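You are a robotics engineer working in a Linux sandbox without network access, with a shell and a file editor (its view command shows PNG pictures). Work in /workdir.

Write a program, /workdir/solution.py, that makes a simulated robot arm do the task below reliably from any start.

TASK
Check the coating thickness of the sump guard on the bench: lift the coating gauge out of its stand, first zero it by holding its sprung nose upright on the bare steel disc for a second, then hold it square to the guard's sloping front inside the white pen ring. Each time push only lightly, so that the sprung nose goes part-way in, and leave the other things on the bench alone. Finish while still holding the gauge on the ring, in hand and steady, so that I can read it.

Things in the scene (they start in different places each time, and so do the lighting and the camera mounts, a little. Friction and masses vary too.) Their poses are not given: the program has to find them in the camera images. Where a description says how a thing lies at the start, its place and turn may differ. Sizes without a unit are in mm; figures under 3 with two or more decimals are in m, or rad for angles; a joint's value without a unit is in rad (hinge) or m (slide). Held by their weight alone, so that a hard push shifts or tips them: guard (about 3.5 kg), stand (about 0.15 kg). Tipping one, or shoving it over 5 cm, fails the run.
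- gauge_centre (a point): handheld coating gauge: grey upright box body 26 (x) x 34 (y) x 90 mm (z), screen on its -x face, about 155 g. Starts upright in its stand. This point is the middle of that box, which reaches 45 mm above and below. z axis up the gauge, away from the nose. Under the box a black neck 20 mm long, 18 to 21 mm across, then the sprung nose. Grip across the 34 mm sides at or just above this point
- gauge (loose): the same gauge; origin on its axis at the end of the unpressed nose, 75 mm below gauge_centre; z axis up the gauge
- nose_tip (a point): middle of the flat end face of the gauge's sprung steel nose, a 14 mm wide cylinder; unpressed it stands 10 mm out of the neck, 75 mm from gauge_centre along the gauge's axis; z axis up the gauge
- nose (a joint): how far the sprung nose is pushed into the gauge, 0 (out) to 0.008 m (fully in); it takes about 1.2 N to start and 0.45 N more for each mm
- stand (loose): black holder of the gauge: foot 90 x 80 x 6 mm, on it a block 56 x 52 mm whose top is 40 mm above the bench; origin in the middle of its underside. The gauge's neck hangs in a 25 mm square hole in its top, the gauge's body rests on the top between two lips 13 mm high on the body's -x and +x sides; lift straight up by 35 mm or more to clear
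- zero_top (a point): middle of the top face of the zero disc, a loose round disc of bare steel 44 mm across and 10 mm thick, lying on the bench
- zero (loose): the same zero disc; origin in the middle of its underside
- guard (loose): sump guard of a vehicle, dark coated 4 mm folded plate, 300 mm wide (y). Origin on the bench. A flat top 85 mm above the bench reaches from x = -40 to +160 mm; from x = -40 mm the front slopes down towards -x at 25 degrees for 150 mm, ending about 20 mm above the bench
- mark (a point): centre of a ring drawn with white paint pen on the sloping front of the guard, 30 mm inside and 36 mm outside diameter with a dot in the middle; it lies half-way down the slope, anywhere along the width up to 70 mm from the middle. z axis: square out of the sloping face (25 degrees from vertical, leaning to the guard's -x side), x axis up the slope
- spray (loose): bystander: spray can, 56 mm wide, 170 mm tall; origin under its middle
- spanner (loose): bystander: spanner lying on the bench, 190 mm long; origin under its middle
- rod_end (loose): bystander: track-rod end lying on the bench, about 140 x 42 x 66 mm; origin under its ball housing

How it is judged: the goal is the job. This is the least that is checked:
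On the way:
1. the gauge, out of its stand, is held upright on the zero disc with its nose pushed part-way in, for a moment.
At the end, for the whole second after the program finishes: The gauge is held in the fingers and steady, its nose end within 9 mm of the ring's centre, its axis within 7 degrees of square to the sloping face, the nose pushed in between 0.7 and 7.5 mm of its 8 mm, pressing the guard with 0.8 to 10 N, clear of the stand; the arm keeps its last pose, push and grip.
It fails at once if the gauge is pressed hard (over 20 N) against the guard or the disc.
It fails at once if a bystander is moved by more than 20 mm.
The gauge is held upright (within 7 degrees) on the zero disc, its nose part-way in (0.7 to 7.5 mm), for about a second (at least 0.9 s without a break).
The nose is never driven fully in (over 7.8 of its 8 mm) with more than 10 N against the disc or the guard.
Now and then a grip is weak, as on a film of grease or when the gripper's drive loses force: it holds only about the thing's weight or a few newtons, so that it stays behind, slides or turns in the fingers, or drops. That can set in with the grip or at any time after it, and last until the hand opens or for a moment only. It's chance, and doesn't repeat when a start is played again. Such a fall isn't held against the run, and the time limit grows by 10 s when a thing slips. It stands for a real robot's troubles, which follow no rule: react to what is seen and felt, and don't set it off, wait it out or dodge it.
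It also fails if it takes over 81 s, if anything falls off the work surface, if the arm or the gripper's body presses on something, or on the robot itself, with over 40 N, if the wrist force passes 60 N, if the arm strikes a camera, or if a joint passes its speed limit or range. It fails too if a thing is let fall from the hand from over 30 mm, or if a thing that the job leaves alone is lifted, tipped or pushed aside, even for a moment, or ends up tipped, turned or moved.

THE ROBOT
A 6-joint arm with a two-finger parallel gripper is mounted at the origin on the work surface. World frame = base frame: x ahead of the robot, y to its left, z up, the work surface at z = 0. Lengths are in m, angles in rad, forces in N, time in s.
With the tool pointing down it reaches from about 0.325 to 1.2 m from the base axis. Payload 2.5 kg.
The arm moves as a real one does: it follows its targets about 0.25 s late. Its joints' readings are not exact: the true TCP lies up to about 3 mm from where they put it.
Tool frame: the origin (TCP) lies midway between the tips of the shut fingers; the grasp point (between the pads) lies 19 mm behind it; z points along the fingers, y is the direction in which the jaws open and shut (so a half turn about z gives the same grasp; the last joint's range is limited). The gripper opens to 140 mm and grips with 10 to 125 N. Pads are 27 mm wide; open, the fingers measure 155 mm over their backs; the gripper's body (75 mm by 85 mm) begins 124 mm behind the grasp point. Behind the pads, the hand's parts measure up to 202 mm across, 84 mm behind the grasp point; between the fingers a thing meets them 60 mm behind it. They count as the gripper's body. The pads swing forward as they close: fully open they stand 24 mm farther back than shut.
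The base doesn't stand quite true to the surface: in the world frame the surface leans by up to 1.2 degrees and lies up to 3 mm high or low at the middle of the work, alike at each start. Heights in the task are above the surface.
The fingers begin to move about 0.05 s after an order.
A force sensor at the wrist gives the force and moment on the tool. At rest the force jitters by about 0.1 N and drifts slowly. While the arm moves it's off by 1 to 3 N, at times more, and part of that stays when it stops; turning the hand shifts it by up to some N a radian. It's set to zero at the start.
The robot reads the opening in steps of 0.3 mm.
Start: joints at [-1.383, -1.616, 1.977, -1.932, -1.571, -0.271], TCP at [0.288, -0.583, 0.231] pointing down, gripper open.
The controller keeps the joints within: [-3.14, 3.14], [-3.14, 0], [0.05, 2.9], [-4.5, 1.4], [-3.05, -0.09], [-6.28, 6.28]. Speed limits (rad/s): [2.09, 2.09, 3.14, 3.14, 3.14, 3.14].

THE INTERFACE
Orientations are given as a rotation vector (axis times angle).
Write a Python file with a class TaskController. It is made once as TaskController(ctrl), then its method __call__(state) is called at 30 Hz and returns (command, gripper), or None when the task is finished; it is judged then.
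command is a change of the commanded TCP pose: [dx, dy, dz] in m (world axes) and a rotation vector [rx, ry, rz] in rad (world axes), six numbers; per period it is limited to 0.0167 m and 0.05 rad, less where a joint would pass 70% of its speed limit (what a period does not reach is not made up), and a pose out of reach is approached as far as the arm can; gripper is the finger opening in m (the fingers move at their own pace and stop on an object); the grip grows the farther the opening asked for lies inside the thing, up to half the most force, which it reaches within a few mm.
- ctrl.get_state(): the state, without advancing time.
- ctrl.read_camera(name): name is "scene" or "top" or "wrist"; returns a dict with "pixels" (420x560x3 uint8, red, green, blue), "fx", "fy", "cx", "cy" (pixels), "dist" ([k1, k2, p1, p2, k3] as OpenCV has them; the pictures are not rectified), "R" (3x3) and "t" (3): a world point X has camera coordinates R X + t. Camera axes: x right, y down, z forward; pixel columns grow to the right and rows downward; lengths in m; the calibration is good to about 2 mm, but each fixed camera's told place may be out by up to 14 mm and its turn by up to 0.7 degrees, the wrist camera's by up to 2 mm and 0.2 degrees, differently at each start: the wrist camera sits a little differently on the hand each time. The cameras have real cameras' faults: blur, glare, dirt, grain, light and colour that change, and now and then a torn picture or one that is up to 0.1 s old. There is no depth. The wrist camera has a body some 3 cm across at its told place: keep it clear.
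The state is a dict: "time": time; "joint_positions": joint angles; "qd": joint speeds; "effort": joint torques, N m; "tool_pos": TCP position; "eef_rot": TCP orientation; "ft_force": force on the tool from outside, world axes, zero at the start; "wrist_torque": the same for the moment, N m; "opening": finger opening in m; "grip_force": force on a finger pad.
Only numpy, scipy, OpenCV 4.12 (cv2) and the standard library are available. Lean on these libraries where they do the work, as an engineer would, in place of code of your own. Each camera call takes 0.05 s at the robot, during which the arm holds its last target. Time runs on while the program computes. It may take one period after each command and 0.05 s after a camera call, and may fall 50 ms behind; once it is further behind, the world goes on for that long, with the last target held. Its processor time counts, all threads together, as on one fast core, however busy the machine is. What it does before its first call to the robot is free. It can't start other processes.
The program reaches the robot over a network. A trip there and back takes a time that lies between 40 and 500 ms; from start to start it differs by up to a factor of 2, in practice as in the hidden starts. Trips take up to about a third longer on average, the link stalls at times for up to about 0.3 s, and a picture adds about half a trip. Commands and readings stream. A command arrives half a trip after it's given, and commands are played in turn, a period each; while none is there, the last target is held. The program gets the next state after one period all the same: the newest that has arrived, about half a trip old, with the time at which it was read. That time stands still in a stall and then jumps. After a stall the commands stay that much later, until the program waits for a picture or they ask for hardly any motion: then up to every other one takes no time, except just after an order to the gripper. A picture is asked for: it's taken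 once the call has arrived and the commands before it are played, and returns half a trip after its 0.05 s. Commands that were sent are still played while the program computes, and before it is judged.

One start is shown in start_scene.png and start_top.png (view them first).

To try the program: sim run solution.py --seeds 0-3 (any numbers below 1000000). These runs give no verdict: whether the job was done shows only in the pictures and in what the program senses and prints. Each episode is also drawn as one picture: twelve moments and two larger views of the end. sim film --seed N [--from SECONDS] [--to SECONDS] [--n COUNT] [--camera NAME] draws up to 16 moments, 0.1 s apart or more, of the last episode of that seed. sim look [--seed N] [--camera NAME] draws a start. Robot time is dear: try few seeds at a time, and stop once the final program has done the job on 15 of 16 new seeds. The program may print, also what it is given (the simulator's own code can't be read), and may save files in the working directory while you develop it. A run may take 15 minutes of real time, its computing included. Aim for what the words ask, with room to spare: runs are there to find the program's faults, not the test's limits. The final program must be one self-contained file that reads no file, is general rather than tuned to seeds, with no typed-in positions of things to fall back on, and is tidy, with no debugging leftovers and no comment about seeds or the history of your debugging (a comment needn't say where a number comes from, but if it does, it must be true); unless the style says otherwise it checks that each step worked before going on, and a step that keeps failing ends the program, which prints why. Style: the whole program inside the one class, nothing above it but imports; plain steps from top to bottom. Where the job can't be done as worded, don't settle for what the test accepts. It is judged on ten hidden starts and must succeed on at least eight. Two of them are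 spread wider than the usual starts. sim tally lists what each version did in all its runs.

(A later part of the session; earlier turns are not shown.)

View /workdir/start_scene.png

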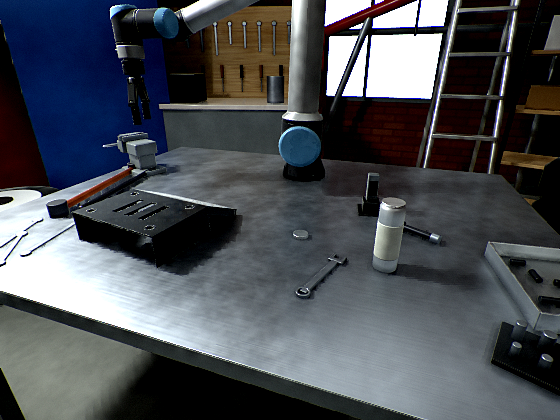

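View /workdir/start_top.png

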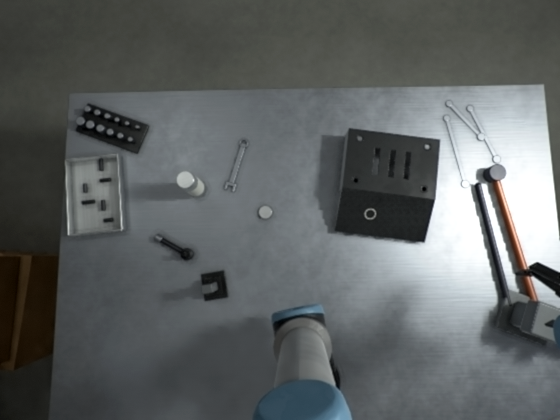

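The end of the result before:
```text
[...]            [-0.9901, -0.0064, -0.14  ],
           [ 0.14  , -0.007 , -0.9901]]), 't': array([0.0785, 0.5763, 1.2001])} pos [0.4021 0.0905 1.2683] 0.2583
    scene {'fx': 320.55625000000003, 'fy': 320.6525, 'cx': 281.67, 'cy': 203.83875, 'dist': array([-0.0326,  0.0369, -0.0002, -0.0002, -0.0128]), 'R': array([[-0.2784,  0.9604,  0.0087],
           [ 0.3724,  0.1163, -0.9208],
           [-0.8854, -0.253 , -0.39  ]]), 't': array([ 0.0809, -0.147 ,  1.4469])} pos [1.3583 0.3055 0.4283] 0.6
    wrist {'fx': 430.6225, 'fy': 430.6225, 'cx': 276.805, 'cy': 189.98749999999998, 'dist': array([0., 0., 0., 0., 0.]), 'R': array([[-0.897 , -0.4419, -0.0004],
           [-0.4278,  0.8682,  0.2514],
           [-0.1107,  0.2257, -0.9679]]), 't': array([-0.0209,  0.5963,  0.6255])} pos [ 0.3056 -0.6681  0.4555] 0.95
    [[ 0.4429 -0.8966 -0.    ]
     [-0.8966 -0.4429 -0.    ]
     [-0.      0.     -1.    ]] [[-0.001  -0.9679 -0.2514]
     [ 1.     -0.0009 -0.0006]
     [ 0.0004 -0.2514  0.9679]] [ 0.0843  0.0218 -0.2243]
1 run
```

```bash
cd /workdir; cat > p1.py <<'E'
import numpy as np, pickle, os, time
from scipy.spatial.transform import Rotation as R
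class TaskController:
    def __init__(s,ctrl):
        s.c=ctrl; s.st=ctrl.get_state(); s.p=np.array(s.st['tool_pos']); s.r=R.from_rotvec(s.st['eef_rot']); s.g=0.14
        s.log=[]; s.pics=[]; s.gen=s.run()
    def __call__(s,st):
        s.st=st; s.log.append((dict(st),s.p.copy())); return next(s.gen,None)
    def down(s,yaw): return R.from_euler('z',yaw)*R.from_euler('x',np.pi)
    def move(s,p,r,T):
        p0,r0=s.p.copy(),s.r; rv=(r*r0.inv()).as_rotvec(); n=int(T*30); u0=0
        for i in range(1,n+1):
            u=(1-np.cos(np.pi*i/n))/2; d=u-u0; u0=u
            s.p=p0+(np.array(p)-p0)*u
            yield np.r_[(np.array(p)-p0)*d,rv*d],s.g
        s.r=r
    def lin(s,d,T):
        n=int(T*30)
        for i in range(n):
            s.p=s.p+np.array(d)/n
            yield np.r_[np.array(d)/n,0,0,0],s.g
    def wait(s,T):
        for i in range(int(T*30)): yield np.zeros(6),s.g
    def snap(s,n):
        c=s.c.read_camera(n); s.pics.append((n,c,s.c.get_state(),s.p.copy()))
    def run(s):
        s.snap('top'); s.snap('scene')
        yield from s.move([0.45,-0.2,0.33],s.down(-np.pi+.01),2.6); yield from s.wait(.6); s.snap('wrist')
        yield from s.move([0.5,0.18,0.36],s.down(-np.pi),1.5); yield from s.wait(.6); s.snap('wrist')
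        yield from s.move([0.45,0.15,0.22],s.down(-np.pi),1); yield from s.wait(.6); s.snap('wrist')
        if not os.path.exists('d/s1_0.pkl'):
            yield from s.wait(1)
            yield from s.lin([0,0,-.008],2); yield from s.wait(1)
            yield from s.lin([0,0,-.02],2); yield from s.wait(1)
            for k in range(3):
                yield from s.lin([0,0,-.002],.2); yield from s.wait(.8)
            yield from s.lin([0,0,.008],2); yield from s.wait(1)
        k=0
        while os.path.exists(f'd/s1_{k}.pkl'): k+=1
        pickle.dump((s.pics,s.log),open(f'd/s1_{k}.pkl','wb'))
E
sim run p1.py --seeds 0; sim run p1.py --seeds 4-5; ls d pics
python3 -c "
import cv2,numpy as np,pickle
rows=[]
for k in range(3):
    P,L=pickle.load(open(f'd/s1_{k}.pkl','rb'))
    rows.append(np.hstack([p[1]['pixels'][...,::-1] for p in P[2:]]))
cv2.imwrite('m.png',np.vstack(rows))
import matplotlib"
```

View /workdir/m.png

```text
seed 0: ran (23.14 s)
  peaks (forces smoothed over 0.04 s; joint_speed as a share of its limit): {'wrist_N': 1.16, 'joint_speed': 0.5}
seed 0 drawn, picture: /workdir/pics/film_2_0.png
1 run
seed 4: ran (10.16 s)
  peaks (forces smoothed over 0.04 s; joint_speed as a share of its limit): {'wrist_N': 1.17, 'joint_speed': 0.5}
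seed 5: ran (10.26 s)
  peaks (forces smoothed over 0.04 s; joint_speed as a share of its limit): {'wrist_N': 1.16, 'joint_speed': 0.49}
seed 4 drawn, picture: /workdir/pics/film_4_4.png
seed 5 drawn, picture: /workdir/pics/film_4_5.png
2 run
d:
p0.pkl
s1_0.pkl
s1_1.pkl
s1_2.pkl

pics:
film_2_0.png
film_4_4.png
film_4_5.png
look_1.png
look_2.png
look_3.png
look_4.png
look_5.png
look_6.png
look_7.png
look_8.png
look_9.png
Traceback (most recent call last):
  File "<string>", line 8, in <module>
    import matplotlib
ModuleNotFoundError: No module named 'matplotlib'
```

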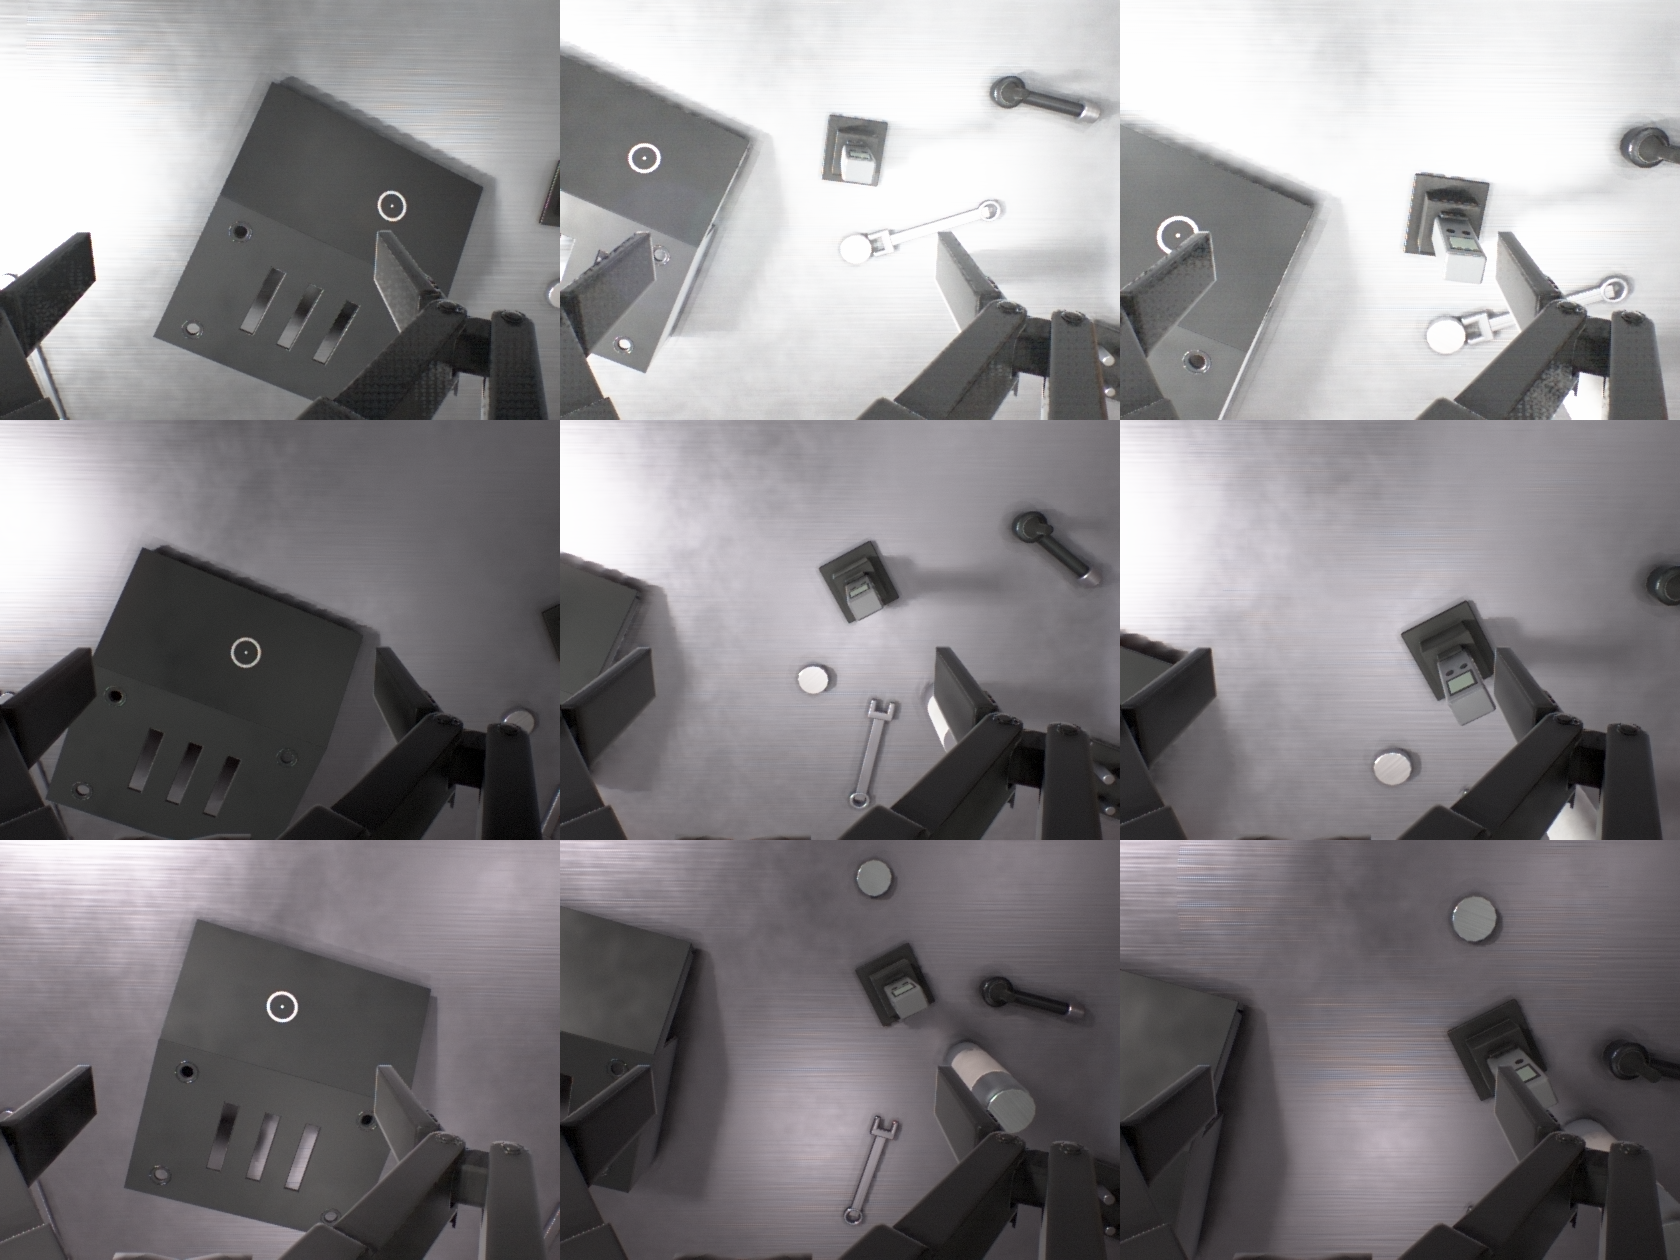

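```bash
cd /workdir; cat > plot.py <<'E'
import cv2,numpy as np
def plot(t,series,fn,W=1600,H=220):
    out=[]
    for name,Y in series:
        Y=np.array(Y,float).reshape(len(t),-1); im=np.full((H,W,3),255,np.uint8)
        lo,hi=Y.min(),Y.max()+1e-9
        X=(np.array(t)-t[0])/(t[-1]-t[0])*(W-60)+55
        for k in range(int(t[0])+1,int(t[-1])+1):
            x=int((k-t[0])/(t[-1]-t[0])*(W-60)+55); cv2.line(im,(x,0),(x,H),(225,225,225)); cv2.putText(im,str(k),(x,H-2),0,.35,(0,0,0))
        for v in np.linspace(lo,hi,5):
            y=int(H-12-(v-lo)/(hi-lo)*(H-24)); cv2.line(im,(55,y),(W,y),(225,225,225)); cv2.putText(im,'%.3g'%v,(0,y+4),0,.4,(0,0,0))
        for j in range(Y.shape[1]):
            cv2.polylines(im,[np.c_[X,H-12-(Y[:,j]-lo)/(hi-lo)*(H-24)].astype(np.int32)],False,[(0,0,220),(0,160,0),(220,0,0),(0,0,0)][j%4],1,cv2.LINE_AA)
        cv2.putText(im,name,(70,14),0,.5,(0,0,0)); out.append(im)
    cv2.imwrite(fn,np.vstack(out))
E
python3 -c "
import pickle,numpy as np
from plot import plot
P,L=pickle.load(open('d/s1_0.pkl','rb'))
t=[l[0]['time'] for l in L]
plot(t,[('F',[l[0]['ft_force'] for l in L]),('M',[l[0]['wrist_torque'] for l in L]),('z',[[min(l[0]['tool_pos'][2],.23),min(l[1][2],.23)] for l in L]),('err',[np.clip(l[0]['tool_pos']-l[1],-.003,.003) for l in L])],'m.png')
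print(np.round(np.diff(t),3)[200:300])
for k in range(3):
  P,L=pickle.load(open(f'd/s1_{k}.pkl','rb'))
  print([ (p[1]['fx'],p[1]['cx'],p[2]['time']) for p in P])
"
```

View /workdir/m.png

```text
[0.033 0.033 0.033 0.033 0.042 0.025 0.033 0.408 0.017 0.025 0.058 0.025
 0.033 0.033 0.033 0.033 0.042 0.033 0.033 0.033 0.033 0.033 0.017 0.042
 0.025 0.05  0.025 0.025 0.05  0.025 0.042 0.017 0.008 0.075 0.033 0.033
 0.025 0.042 0.025 0.042 0.017 0.033 0.05  0.025 0.042 0.025 0.033 0.025
 0.042 0.025 0.042 0.033 0.042 0.025 0.025 0.025 0.05  0.042 0.025 0.025
 0.042 0.033 0.042 0.033 0.025 0.042 0.033 0.033 0.033 0.025 0.042 0.025
 0.033 0.042 0.033 0.033 0.033 0.033 0.033 0.033 0.033 0.033 0.017 0.05
 0.025 0.025 0.042 0.033 0.042 0.033 0.025 0.042 0.025 0.033 0.033 0.042
 0.033 0.025 0.033 0.025]
[(373.12333333333333, 279.5, 0.2583), (320.55625000000003, 281.67, 0.6), (430.6225, 276.805, 4.1583), (430.6225, 276.805, 6.6583), (430.6225, 276.805, 8.6167)]
[(373.12333333333333, 279.5, 0.2583), (320.55625000000003, 281.67, 0.6), (430.6225, 276.805, 4.2833), (430.6225, 276.805, 6.7667), (430.6225, 276.805, 8.75)]
[(373.12333333333333, 279.5, 0.2833), (320.55625000000003, 281.67, 0.675), (430.6225, 276.805, 4.2833), (430.6225, 276.805, 6.8), (430.6225, 276.805, 8.8417)]
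```

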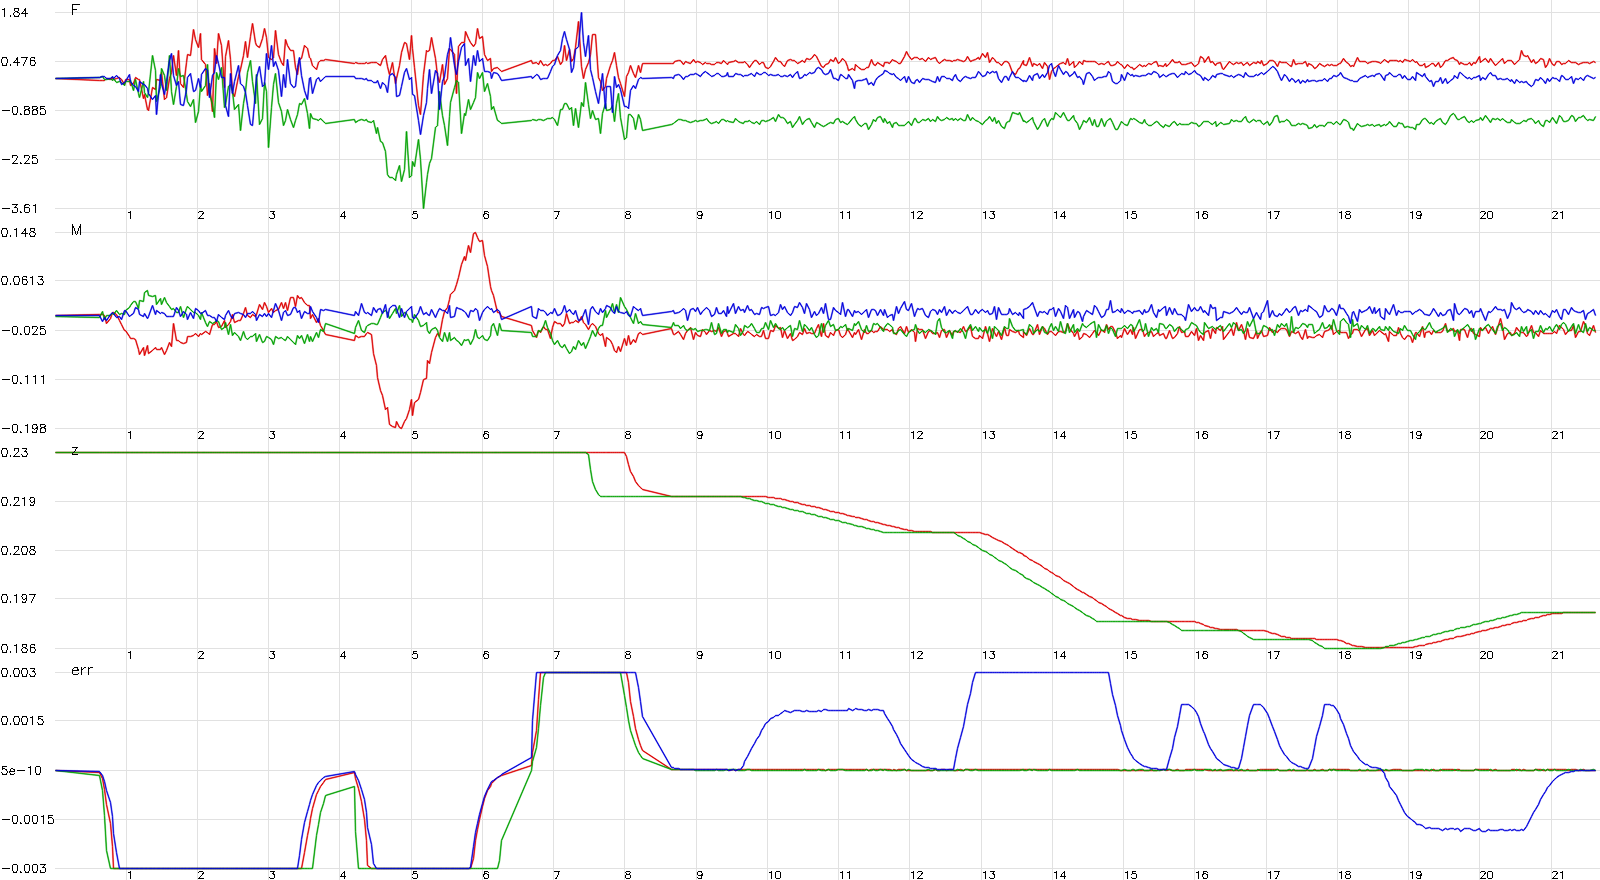

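```bash
cd /workdir; python3 -c "import scipy,numpy;print(scipy.__version__,numpy.__version__)"; mkdir -p tops; for i in 1 2 3 4 5 6 7 8; do cp pics/look_$i.png tops/$((i-1)).png; done; for s in $(seq 8 39); do f=$(sim look --seed $s --camera top | sed 's/picture: //'); cp $f tops/$s.png; done; python3 -c "
import cv2,numpy as np
im=[cv2.imread(f'tops/{i}.png')[70:340,90:480] for i in range(10,40)]
cv2.imwrite('m.png',np.vstack([np.hstack(im[i*5:i*5+5]) for i in range(6)]))"; sim tally
```

View /workdir/m.png

```text
1.16.1 2.3.5
version 1, p0.py: 1 runs, on seeds 0; peak wrist force 0 N, highest fall 0 mm, largest shift of a thing to be left alone 0 mm
version 2, p1.py: 3 runs, on seeds 0,4-5; peak wrist force 1 N, highest fall 0 mm, largest shift of a thing to be left alone 0 mm
The program as it stands hasn't run.
```

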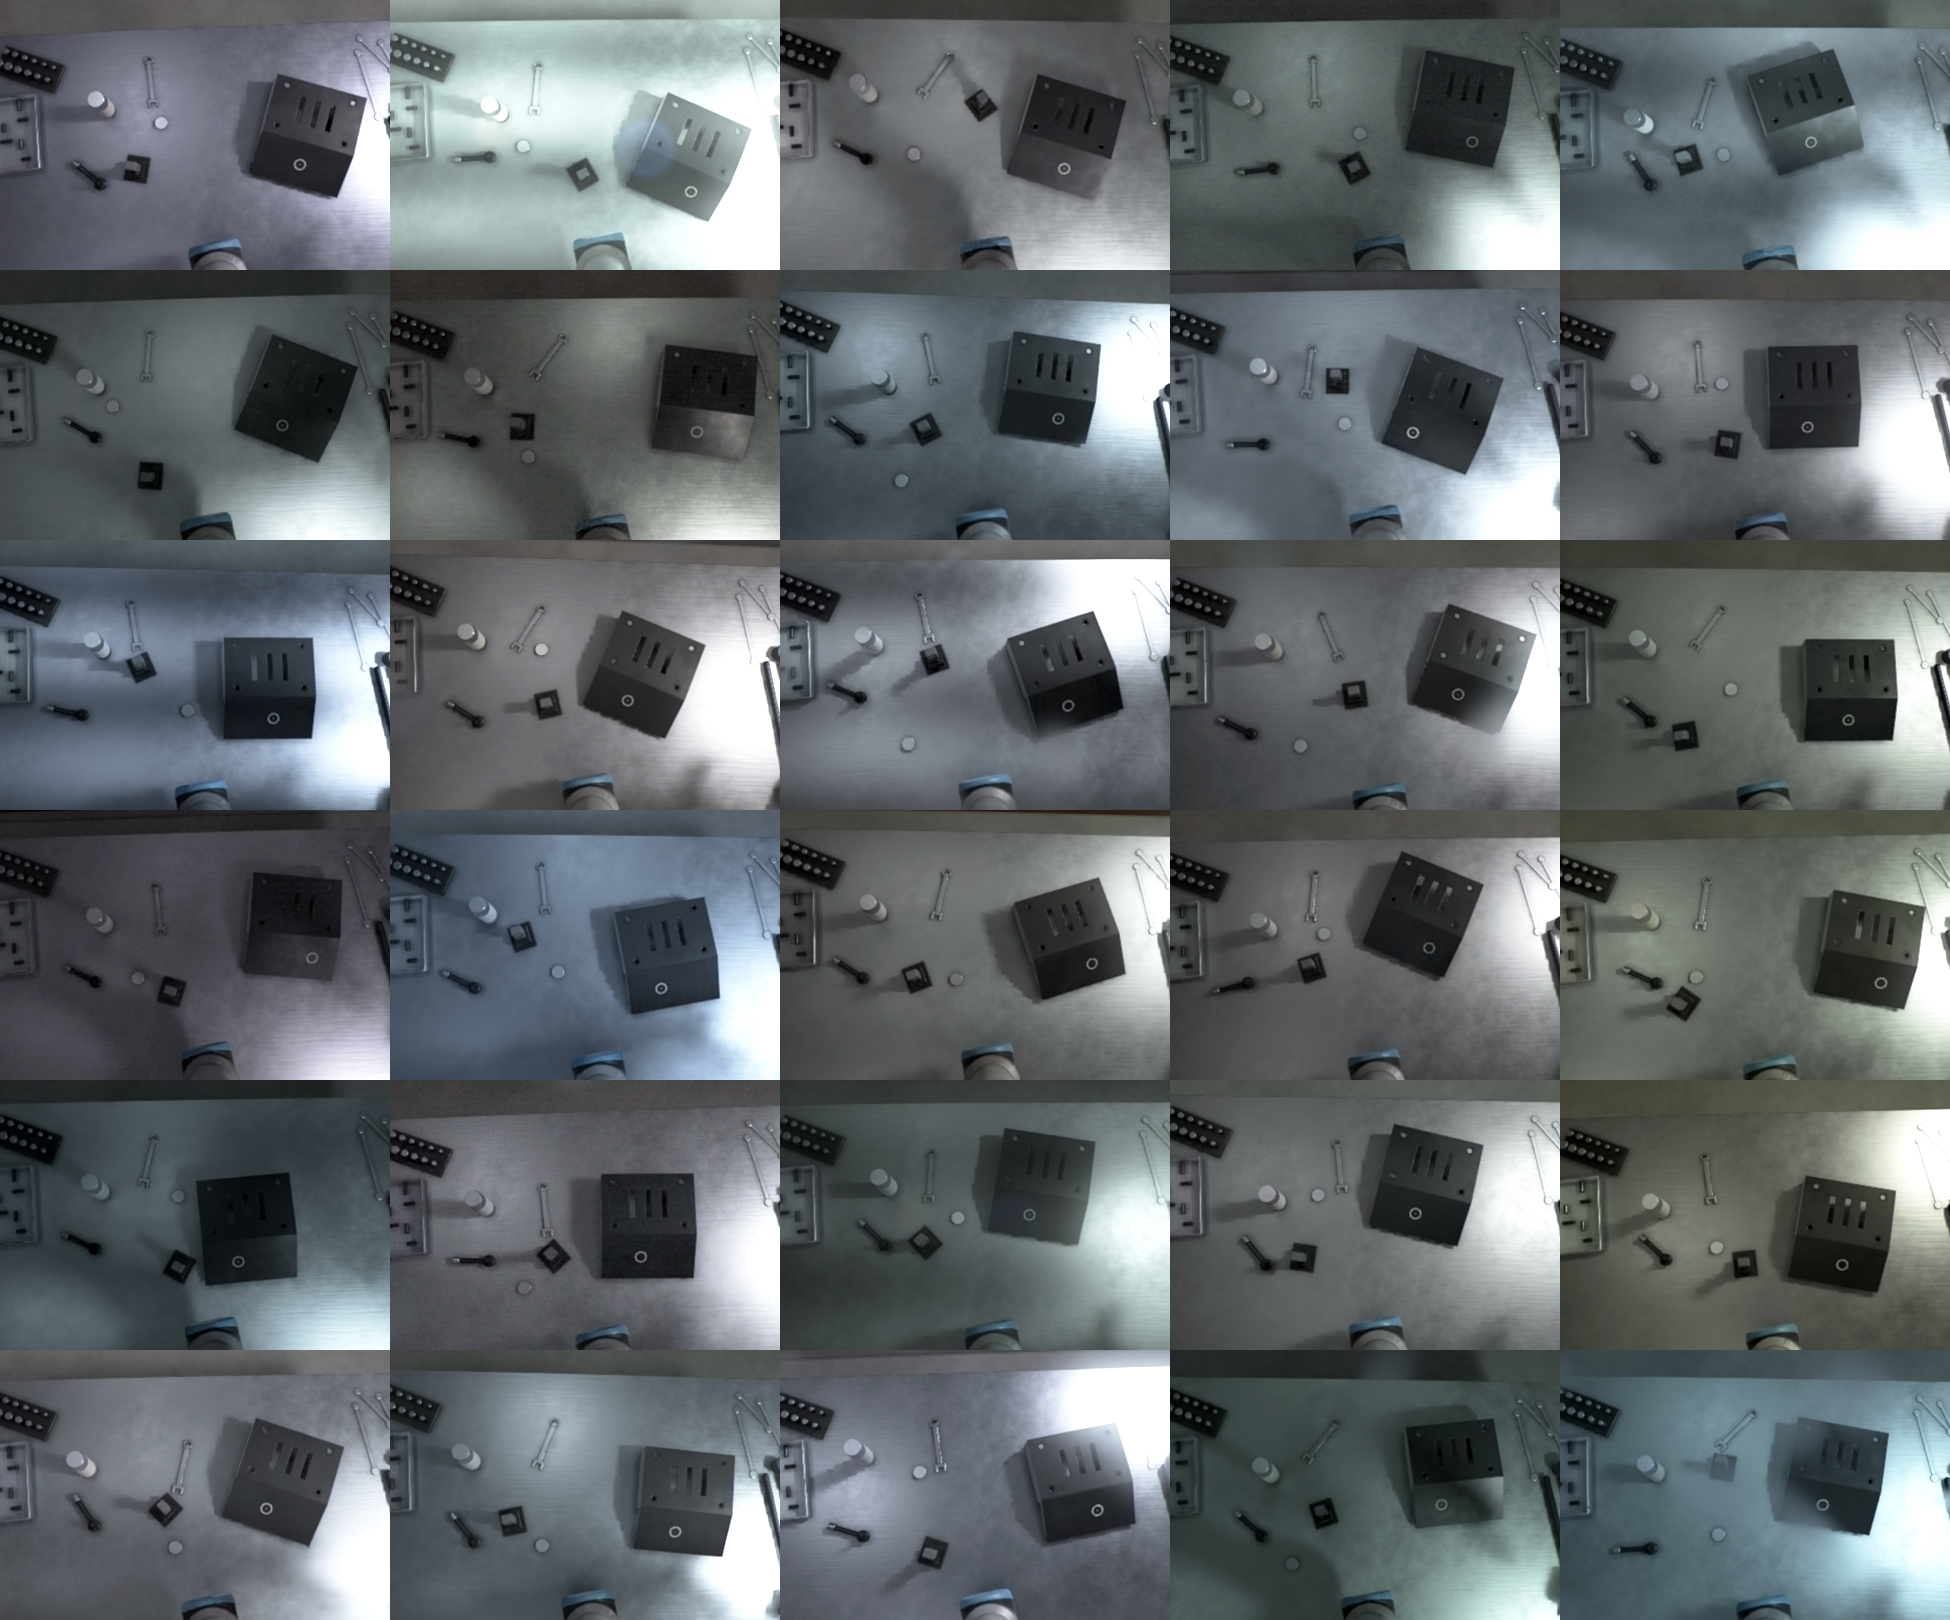

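```bash
cd /workdir; cat > vis.py <<'E'
import cv2, numpy as np, pickle, time
from scipy.spatial.transform import Rotation
from scipy.optimize import differential_evolution
cv2.setNumThreads(1)
class V:
    CELL=0.0025; AREA=((0.2,0.95),(-0.6,0.6))
    def view(self,c):
        K=np.array([[c['fx'],0,c['cx']],[0,c['fy'],c['cy']],[0,0,1.]])
        rgb=cv2.undistort(c['pixels'],K,np.array(c['dist']))
        grey=rgb.astype(np.float32).mean(2)
        R,t=np.array(c['R']),np.array(c['t'])
        return dict(P=K@np.c_[R,t],eye=-R.T@t,grey=grey,rgb=rgb,grad=self.gradient(grey))
    def gradient(self,grey,blur=1.0,floor=1.5):
        s=cv2.GaussianBlur(grey,(0,0),blur)
        g=np.dstack([cv2.Sobel(s,-1,1,0),cv2.Sobel(s,-1,0,1)])/8
        e=cv2.GaussianBlur((g*g).sum(2),(0,0),2.5*blur)
        return g/np.sqrt(2*e+floor**2)[...,None]
    def project(self,v,X):
        h=X@v['P'][:,:3].T+v['P'][:,3]
        return h[...,:2]/h[...,2:]
    def circle(self,r,z=0,n=36):
        a=np.linspace(0,2*np.pi,n+1)
        p=np.c_[r*np.cos(a),r*np.sin(a),np.full(n+1,z)]
        return np.stack([p[:-1],p[1:]],1)
    def path(self,pts,n=10):
        p=np.concatenate([np.linspace(a,b,n,endpoint=False) for a,b in zip(pts[:-1],pts[1:])]+[[pts[-1]]])
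        return np.stack([p[:-1],p[1:]],1)
    def rect(self,x,y,z=0,n=10):
        return self.path(np.array([[x,y,z],[-x,y,z],[-x,-y,z],[x,-y,z],[x,y,z]]),n)
    def plan(self,v,z):
        (x0,x1),(y0,y1)=self.AREA
        H=v['P']@np.array([[self.CELL,0,x0],[0,self.CELL,y0],[0,0,z],[0,0,1]])
        size=(round((x1-x0)/self.CELL),round((y1-y0)/self.CELL))
        im=cv2.warpPerspective(v['grey'],H,size,flags=cv2.INTER_LINEAR|cv2.WARP_INVERSE_MAP,borderMode=cv2.BORDER_REPLICATE)
        g=self.gradient(im,0.7)
        return g[...,0]+1j*g[...,1]
    def match(self,field,segs,power):
        mid=segs.mean(1)[:,:2]/self.CELL; d=segs[:,1]-segs[:,0]
        n=(d[:,1]-1j*d[:,0])/np.hypot(d[:,0],d[:,1])
        h=int(np.abs(mid).max())+2; k=np.zeros((2*h+1,2*h+1),np.complex64)
        ij=np.round(mid).astype(int)+h
        np.add.at(k,(ij[:,1],ij[:,0]),n**power/len(n))
        f=field**power
        return cv2.filter2D(f.real,-1,k.real)+cv2.filter2D(f.imag,-1,k.imag)
    def peaks(self,m,n):
        m=m.copy(); out=[]
        for _ in range(n):
            _,s,_,ij=cv2.minMaxLoc(m)
            out.append((s,np.array(ij)*self.CELL+np.array(self.AREA)[:,0])); cv2.circle(m,ij,20,-9,-1)
        return out
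    def maps(self,v):
        ring=np.r_[self.circle(.013,n=48),self.circle(.020,n=48)[:,::-1]]
        o={}
        o['ring']=self.match(self.plan(v,.053),ring,1)
        f=self.plan(v,.008)
        o['disc']=self.match(f,self.circle(.022,n=64),2)
        o['stand']=np.max([self.match(f,self.rect(.043,.043,n=30)@Rotation.from_euler('z',a,degrees=True).as_matrix(),1) for a in range(0,90,10)],0)
        o['can']=self.match(self.plan(v,.17),self.circle(.026,n=64),2)
        return o
E
cat > t1.py <<'E'
from vis import *
s=V(); c=pickle.load(open('d/p0.pkl','rb'))['top']; ims=[]
col=dict(ring=(0,0,255),disc=(0,255,0),stand=(255,0,0),can=(0,255,255)); Z=dict(ring=.053,disc=.01,stand=.006,can=.17)
def do(c):
    t=time.time(); v=s.view(c); m=s.maps(v); im=v['rgb'][...,::-1].copy(); txt=''
    for k in m:
        pk=s.peaks(m[k],2); txt+=f" {k} {pk[0][0]:.2f}/{pk[1][0]:.2f}"
        for j,(sc,p) in enumerate(pk[:1]):
            cv2.circle(im,tuple(s.project(v,np.r_[p,Z[k]]).astype(int)),14,col[k],2-j)
    print(txt,'%.2f'%(time.time()-t)); return im
for i in range(40):
    c['pixels']=cv2.imread(f'tops/{i}.png')[...,::-1].copy(); print(i,end='')
    ims.append(cv2.resize(do(c)[70:340,50:530],None,fx=.8,fy=.8))
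cv2.imwrite('m.png',np.vstack([np.hstack(ims[i*5:i*5+5]) for i in range(8)]))
rows=[]
for k in range(3):
    P,L=pickle.load(open(f'd/s1_{k}.pkl','rb'))
    rows.append(np.hstack([do(p[1]) for p in P[2:]]))
cv2.imwrite('m2.png',np.vstack(rows))
E
OMP_NUM_THREADS=1 python3 t1.py
```

View /workdir/m.png

```text
0 ring 0.97/0.37 disc 0.85/0.65 stand 0.79/0.43 can 0.84/0.59 0.34
1 ring 0.85/0.45 disc 0.71/0.70 stand 0.68/0.48 can 0.86/0.61 0.32
2 ring 0.95/0.44 disc 0.91/0.71 stand 0.75/0.50 can 0.76/0.49 0.34
3 ring 0.91/0.40 disc 0.80/0.62 stand 0.73/0.50 can 0.80/0.65 0.34
4 ring 0.95/0.38 disc 0.80/0.72 stand 0.78/0.51 can 0.85/0.60 0.33
5 ring 0.87/0.41 disc 0.79/0.75 stand 0.76/0.45 can 0.73/0.47 0.33
6 ring 0.93/0.41 disc 0.86/0.71 stand 0.72/0.46 can 0.87/0.62 0.32
7 ring 0.92/0.47 disc 0.82/0.80 stand 0.70/0.51 can 0.80/0.41 0.33
8 ring 0.87/0.44 disc 0.74/0.68 stand 0.73/0.44 can 0.85/0.53 0.30
9 ring 0.87/0.45 disc 0.72/0.70 stand 0.72/0.55 can 0.84/0.45 0.25
10 ring 0.93/0.41 disc 0.85/0.71 stand 0.73/0.49 can 0.86/0.44 0.27
11 ring 0.86/0.39 disc 0.72/0.57 stand 0.78/0.55 can 0.80/0.43 0.26
12 ring 0.89/0.45 disc 0.81/0.80 stand 0.76/0.48 can 0.61/0.43 0.31
13 ring 0.92/0.39 disc 0.75/0.60 stand 0.78/0.53 can 0.79/0.54 0.28
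14 ring 0.94/0.44 disc 0.74/0.68 stand 0.74/0.53 can 0.70/0.48 0.27
15 ring 0.95/0.37 disc 0.81/0.56 stand 0.77/0.47 can 0.72/0.54 0.31
16 ring 0.88/0.47 disc 0.80/0.75 stand 0.77/0.51 can 0.74/0.40 0.27
17 ring 0.91/0.44 disc 0.85/0.79 stand 0.78/0.47 can 0.49/0.47 0.28
18 ring 0.93/0.44 disc 0.77/0.69 stand 0.72/0.45 can 0.79/0.53 0.26
19 ring 0.90/0.38 disc 0.73/0.62 stand 0.78/0.48 can 0.74/0.65 0.26
20 ring 0.86/0.42 disc 0.70/0.62 stand 0.71/0.53 can 0.68/0.55 0.25
21 ring 0.93/0.37 disc 0.76/0.68 stand 0.76/0.52 can 0.83/0.61 0.28
22 ring 0.85/0.38 disc 0.72/0.63 stand 0.75/0.52 can 0.81/0.45 0.32
23 ring 0.93/0.43 disc 0.89/0.81 stand 0.75/0.51 can 0.82/0.44 0.31
24 ring 0.83/0.40 disc 0.70/0.68 stand 0.77/0.58 can 0.82/0.55 0.30
25 ring 0.88/0.39 disc 0.73/0.64 stand 0.73/0.49 can 0.73/0.50 0.31
26 ring 0.84/0.48 disc 0.77/0.72 stand 0.64/0.53 can 0.73/0.47 0.32
27 ring 0.78/0.39 disc 0.65/0.63 stand 0.78/0.50 can 0.81/0.54 0.32
28 ring 0.91/0.39 disc 0.78/0.59 stand 0.77/0.52 can 0.70/0.55 0.32
29 ring 0.90/0.41 disc 0.81/0.65 stand 0.70/0.51 can 0.67/0.50 0.31
30 ring 0.89/0.40 disc 0.75/0.57 stand 0.75/0.46 can 0.77/0.41 0.32
31 ring 0.89/0.46 disc 0.80/0.56 stand 0.77/0.52 can 0.67/0.46 0.32
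32 ring 0.98/0.44 disc 0.86/0.85 stand 0.74/0.46 can 0.87/0.44 0.31
33 ring 0.90/0.40 disc 0.84/0.76 stand 0.70/0.53 can 0.93/0.41 0.32
34 ring 0.84/0.42 disc 0.78/0.67 stand 0.74/0.57 can 0.83/0.45 0.31
35 ring 0.92/0.48 disc 0.84/0.83 stand 0.75/0.50 can 0.82/0.48 0.31
36 ring 0.83/0.46 disc 0.83/0.69 stand 0.77/0.51 can 0.76/0.64 0.31
37 ring 0.83/0.44 disc 0.85/0.75 stand 0.76/0.48 can 0.85/0.62 0.28
38 ring 0.85/0.40 disc 0.70/0.67 stand 0.77/0.48 can 0.82/0.52 0.26
39 ring 0.91/0.47 disc 0.78/0.72 stand 0.75/0.47 can 0.88/0.52 0.24
 ring 0.81/0.37 disc 0.68/0.51 stand 0.52/0.50 can 0.41/0.40 0.26
 ring 0.91/0.44 disc 0.88/0.75 stand 0.66/0.53 can 0.49/0.46 0.25
 ring 0.50/0.46 disc 0.97/0.59 stand 0.64/0.46 can 0.45/0.39 0.25
 ring 0.91/0.33 disc 0.87/0.56 stand 0.53/0.53 can 0.41/0.39 0.26
 ring 0.44/0.33 disc 0.79/0.62 stand 0.67/0.48 can 0.39/0.38 0.25
 ring 0.43/0.33 disc 0.90/0.54 stand 0.54/0.47 can 0.42/0.37 0.24
 ring 0.97/0.42 disc 0.78/0.38 stand 0.58/0.51 can 0.43/0.40 0.23
 ring 0.46/0.41 disc 0.86/0.66 stand 0.65/0.44 can 0.57/0.46 0.23
 ring 0.37/0.34 disc 0.78/0.50 stand 0.64/0.46 can 0.39/0.36 0.25
```

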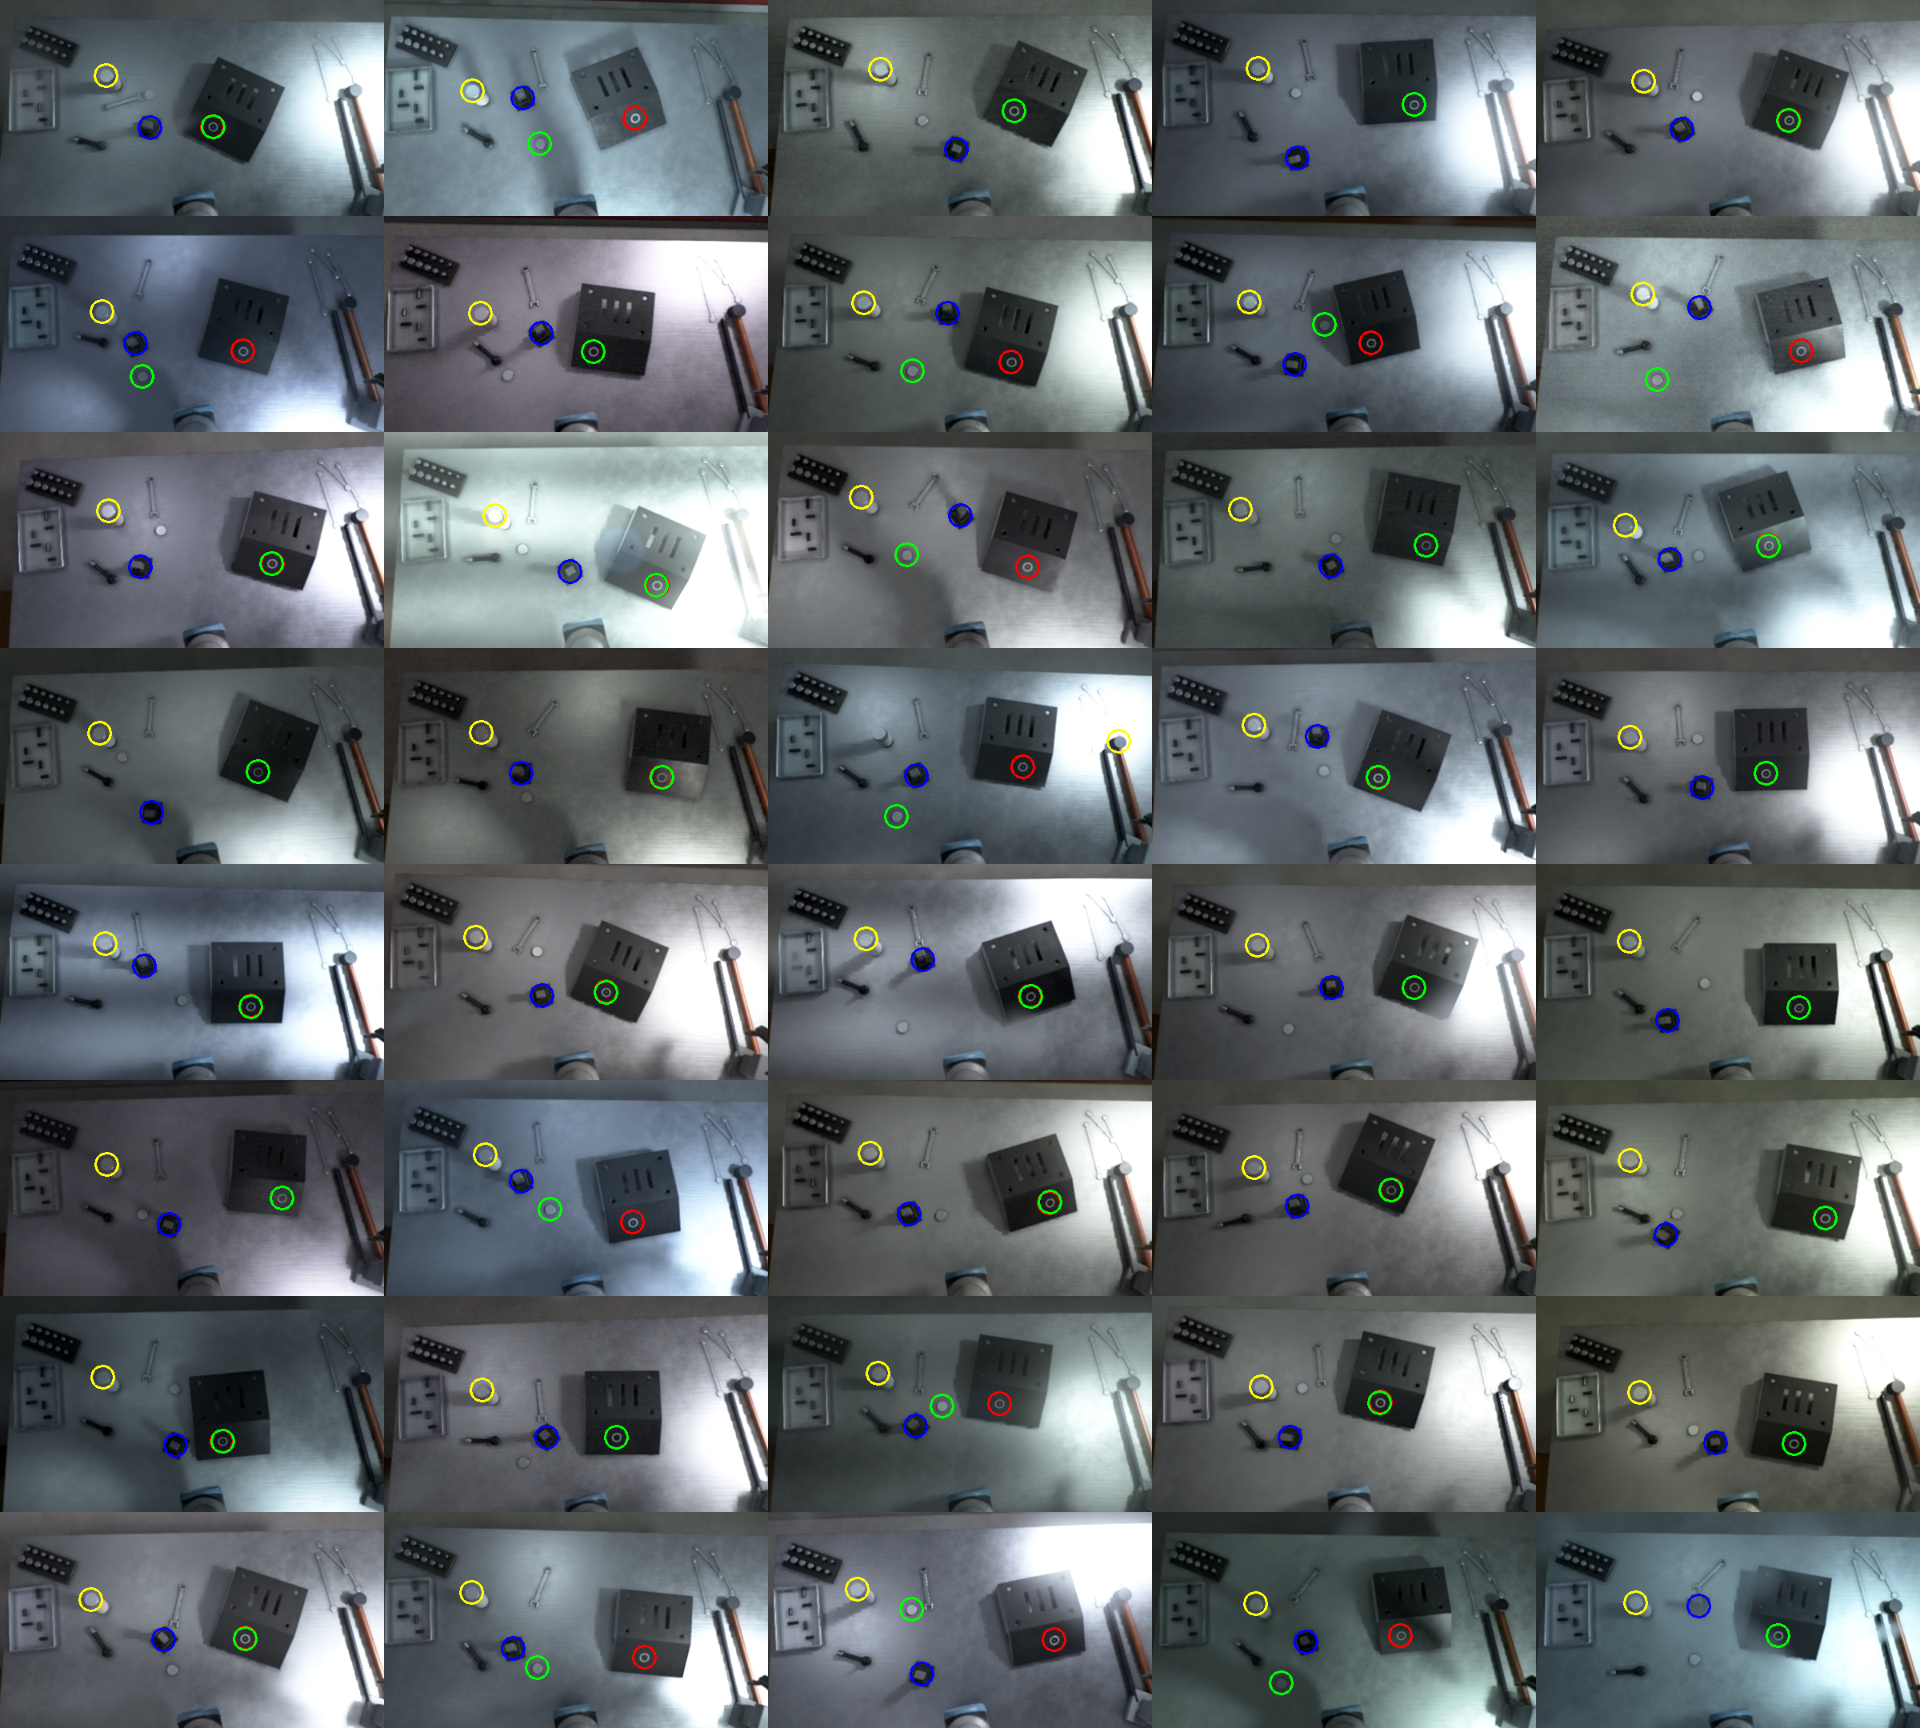

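```bash
cd /workdir; cat >> vis.py <<'E'
    def pose(self,p=(0,0,0),yaw=0,pitch=0,roll=0):
        T=np.eye(4); T[:3,:3]=Rotation.from_euler('ZYX',[yaw,pitch,roll]).as_matrix(); T[:3,3]=p; return T
    def fit(self,views,model,T0,span,pop=60,it=40):
        span=np.array(span,float); free=span>0
        def poses(q):
            d=np.zeros((q.shape[1],6)); d[:,free]=q.T
            T=np.tile(np.eye(4),(len(d),1,1)); T[:,:3,:3]=Rotation.from_rotvec(d[:,3:]).as_matrix()
            T[:,:3,3]=np.einsum('mij,mj->mi',T[:,:3,:3],d[:,:3])
            return T0@T
        parts=[model(np.linalg.solve(T0,np.r_[v['eye'],1])[:3]) for v in views]
        def cost(q):
            T=poses(q); s=0
            for v,(segs,signed) in zip(views,parts):
                h=(v['P']@T).astype(np.float32)@np.c_[segs.reshape(-1,3),np.ones(2*len(segs))].T.astype(np.float32)
                u,w=h[:,0]/h[:,2],h[:,1]/h[:,2]
                du,dw=u[:,1::2]-u[:,::2],w[:,1::2]-w[:,::2]
                g=cv2.remap(v['grad'],u[:,::2]+du/2,w[:,::2]+dw/2,cv2.INTER_LINEAR)
                a=(g[...,1]*du-g[...,0]*dw)/(np.hypot(du,dw)+1e-6)
                s=s+np.where(signed,a,np.abs(a)).mean(1)
            return -s/len(views)
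        rng=np.random.default_rng(0)
        r=differential_evolution(cost,np.c_[-span[free],span[free]],init=rng.uniform(-1,1,(pop,free.sum()))*span[free],maxiter=it,tol=.003,rng=rng,polish=False,vectorized=True,updating='deferred')
        return poses(r.x[:,None])[0],-r.fun
    def ring(self,eye):
        s=np.r_[self.circle(.0146),self.circle(.0184)[:,::-1]][:,::-1]; return s[:,::-1],np.ones(len(s),bool)
    def disc(self,eye):
        s=self.circle(.022,n=48); return s,np.zeros(len(s),bool)
    def foot(self,eye):
        s=self.rect(.045,.04,.005,n=16); return s,np.ones(len(s),bool)
    def draw(self,v,model,T,im=None,k=1):
        if im is None: im=cv2.resize(v['rgb'][...,::-1],None,fx=k,fy=k,interpolation=cv2.INTER_CUBIC)
        segs,sg=model(np.linalg.solve(T,np.r_[v['eye'],1])[:3])
        for p,s in zip(self.project(v,segs.mean(1)@T[:3,:3].T+T[:3,3]),sg):
            cv2.circle(im,tuple(((p+.5)*k-.5).round().astype(int)),1 if k>1 else 0,(0,0,255) if s else (0,255,0),-1)
        return im
E
cat > t2.py <<'E'
from vis import *
s=V(); np.set_printoptions(precision=4,suppress=True); rows=[]
for k in range(3):
    P,L=pickle.load(open(f'd/s1_{k}.pkl','rb')); vs=[s.view(p[1]) for p in P]; m=s.maps(vs[0])
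    r=s.peaks(m['ring'],1)[0][1]; st=s.peaks(m['stand'],1)[0][1]
    t=time.time(); T,sc=s.fit(vs[3:4],s.foot,s.pose([*st,0]),[.03,.03,0,0,0,1.0]); print(st,T[:3,3],sc,time.time()-t)
    T,sc=s.fit(vs[3:5],s.foot,T,[.005,.005,.01,0,0,.1]); print(T[:3,3],sc,np.degrees(np.arctan2(T[1,0],T[0,0])))
E
OMP_NUM_THREADS=1 python3 t2.py
```

```text
[0.5125 0.225 ] [0.5113 0.2242 0.    ] 1.03800630569458 0.03270769119262695
[ 0.5117  0.2244 -0.0037] 0.9286535978317261 -7.368890769160857
[0.5175 0.235 ] [0.5278 0.2317 0.    ] 0.8905215263366699 0.019028902053833008
[0.5269 0.2311 0.0008] 0.8386219143867493 28.277258997526896
[0.505  0.2775] [0.503  0.2797 0.    ] 0.7068178057670593 0.01680159568786621
[0.5021 0.2787 0.0041] 0.7278652191162109 26.619000855677832
```

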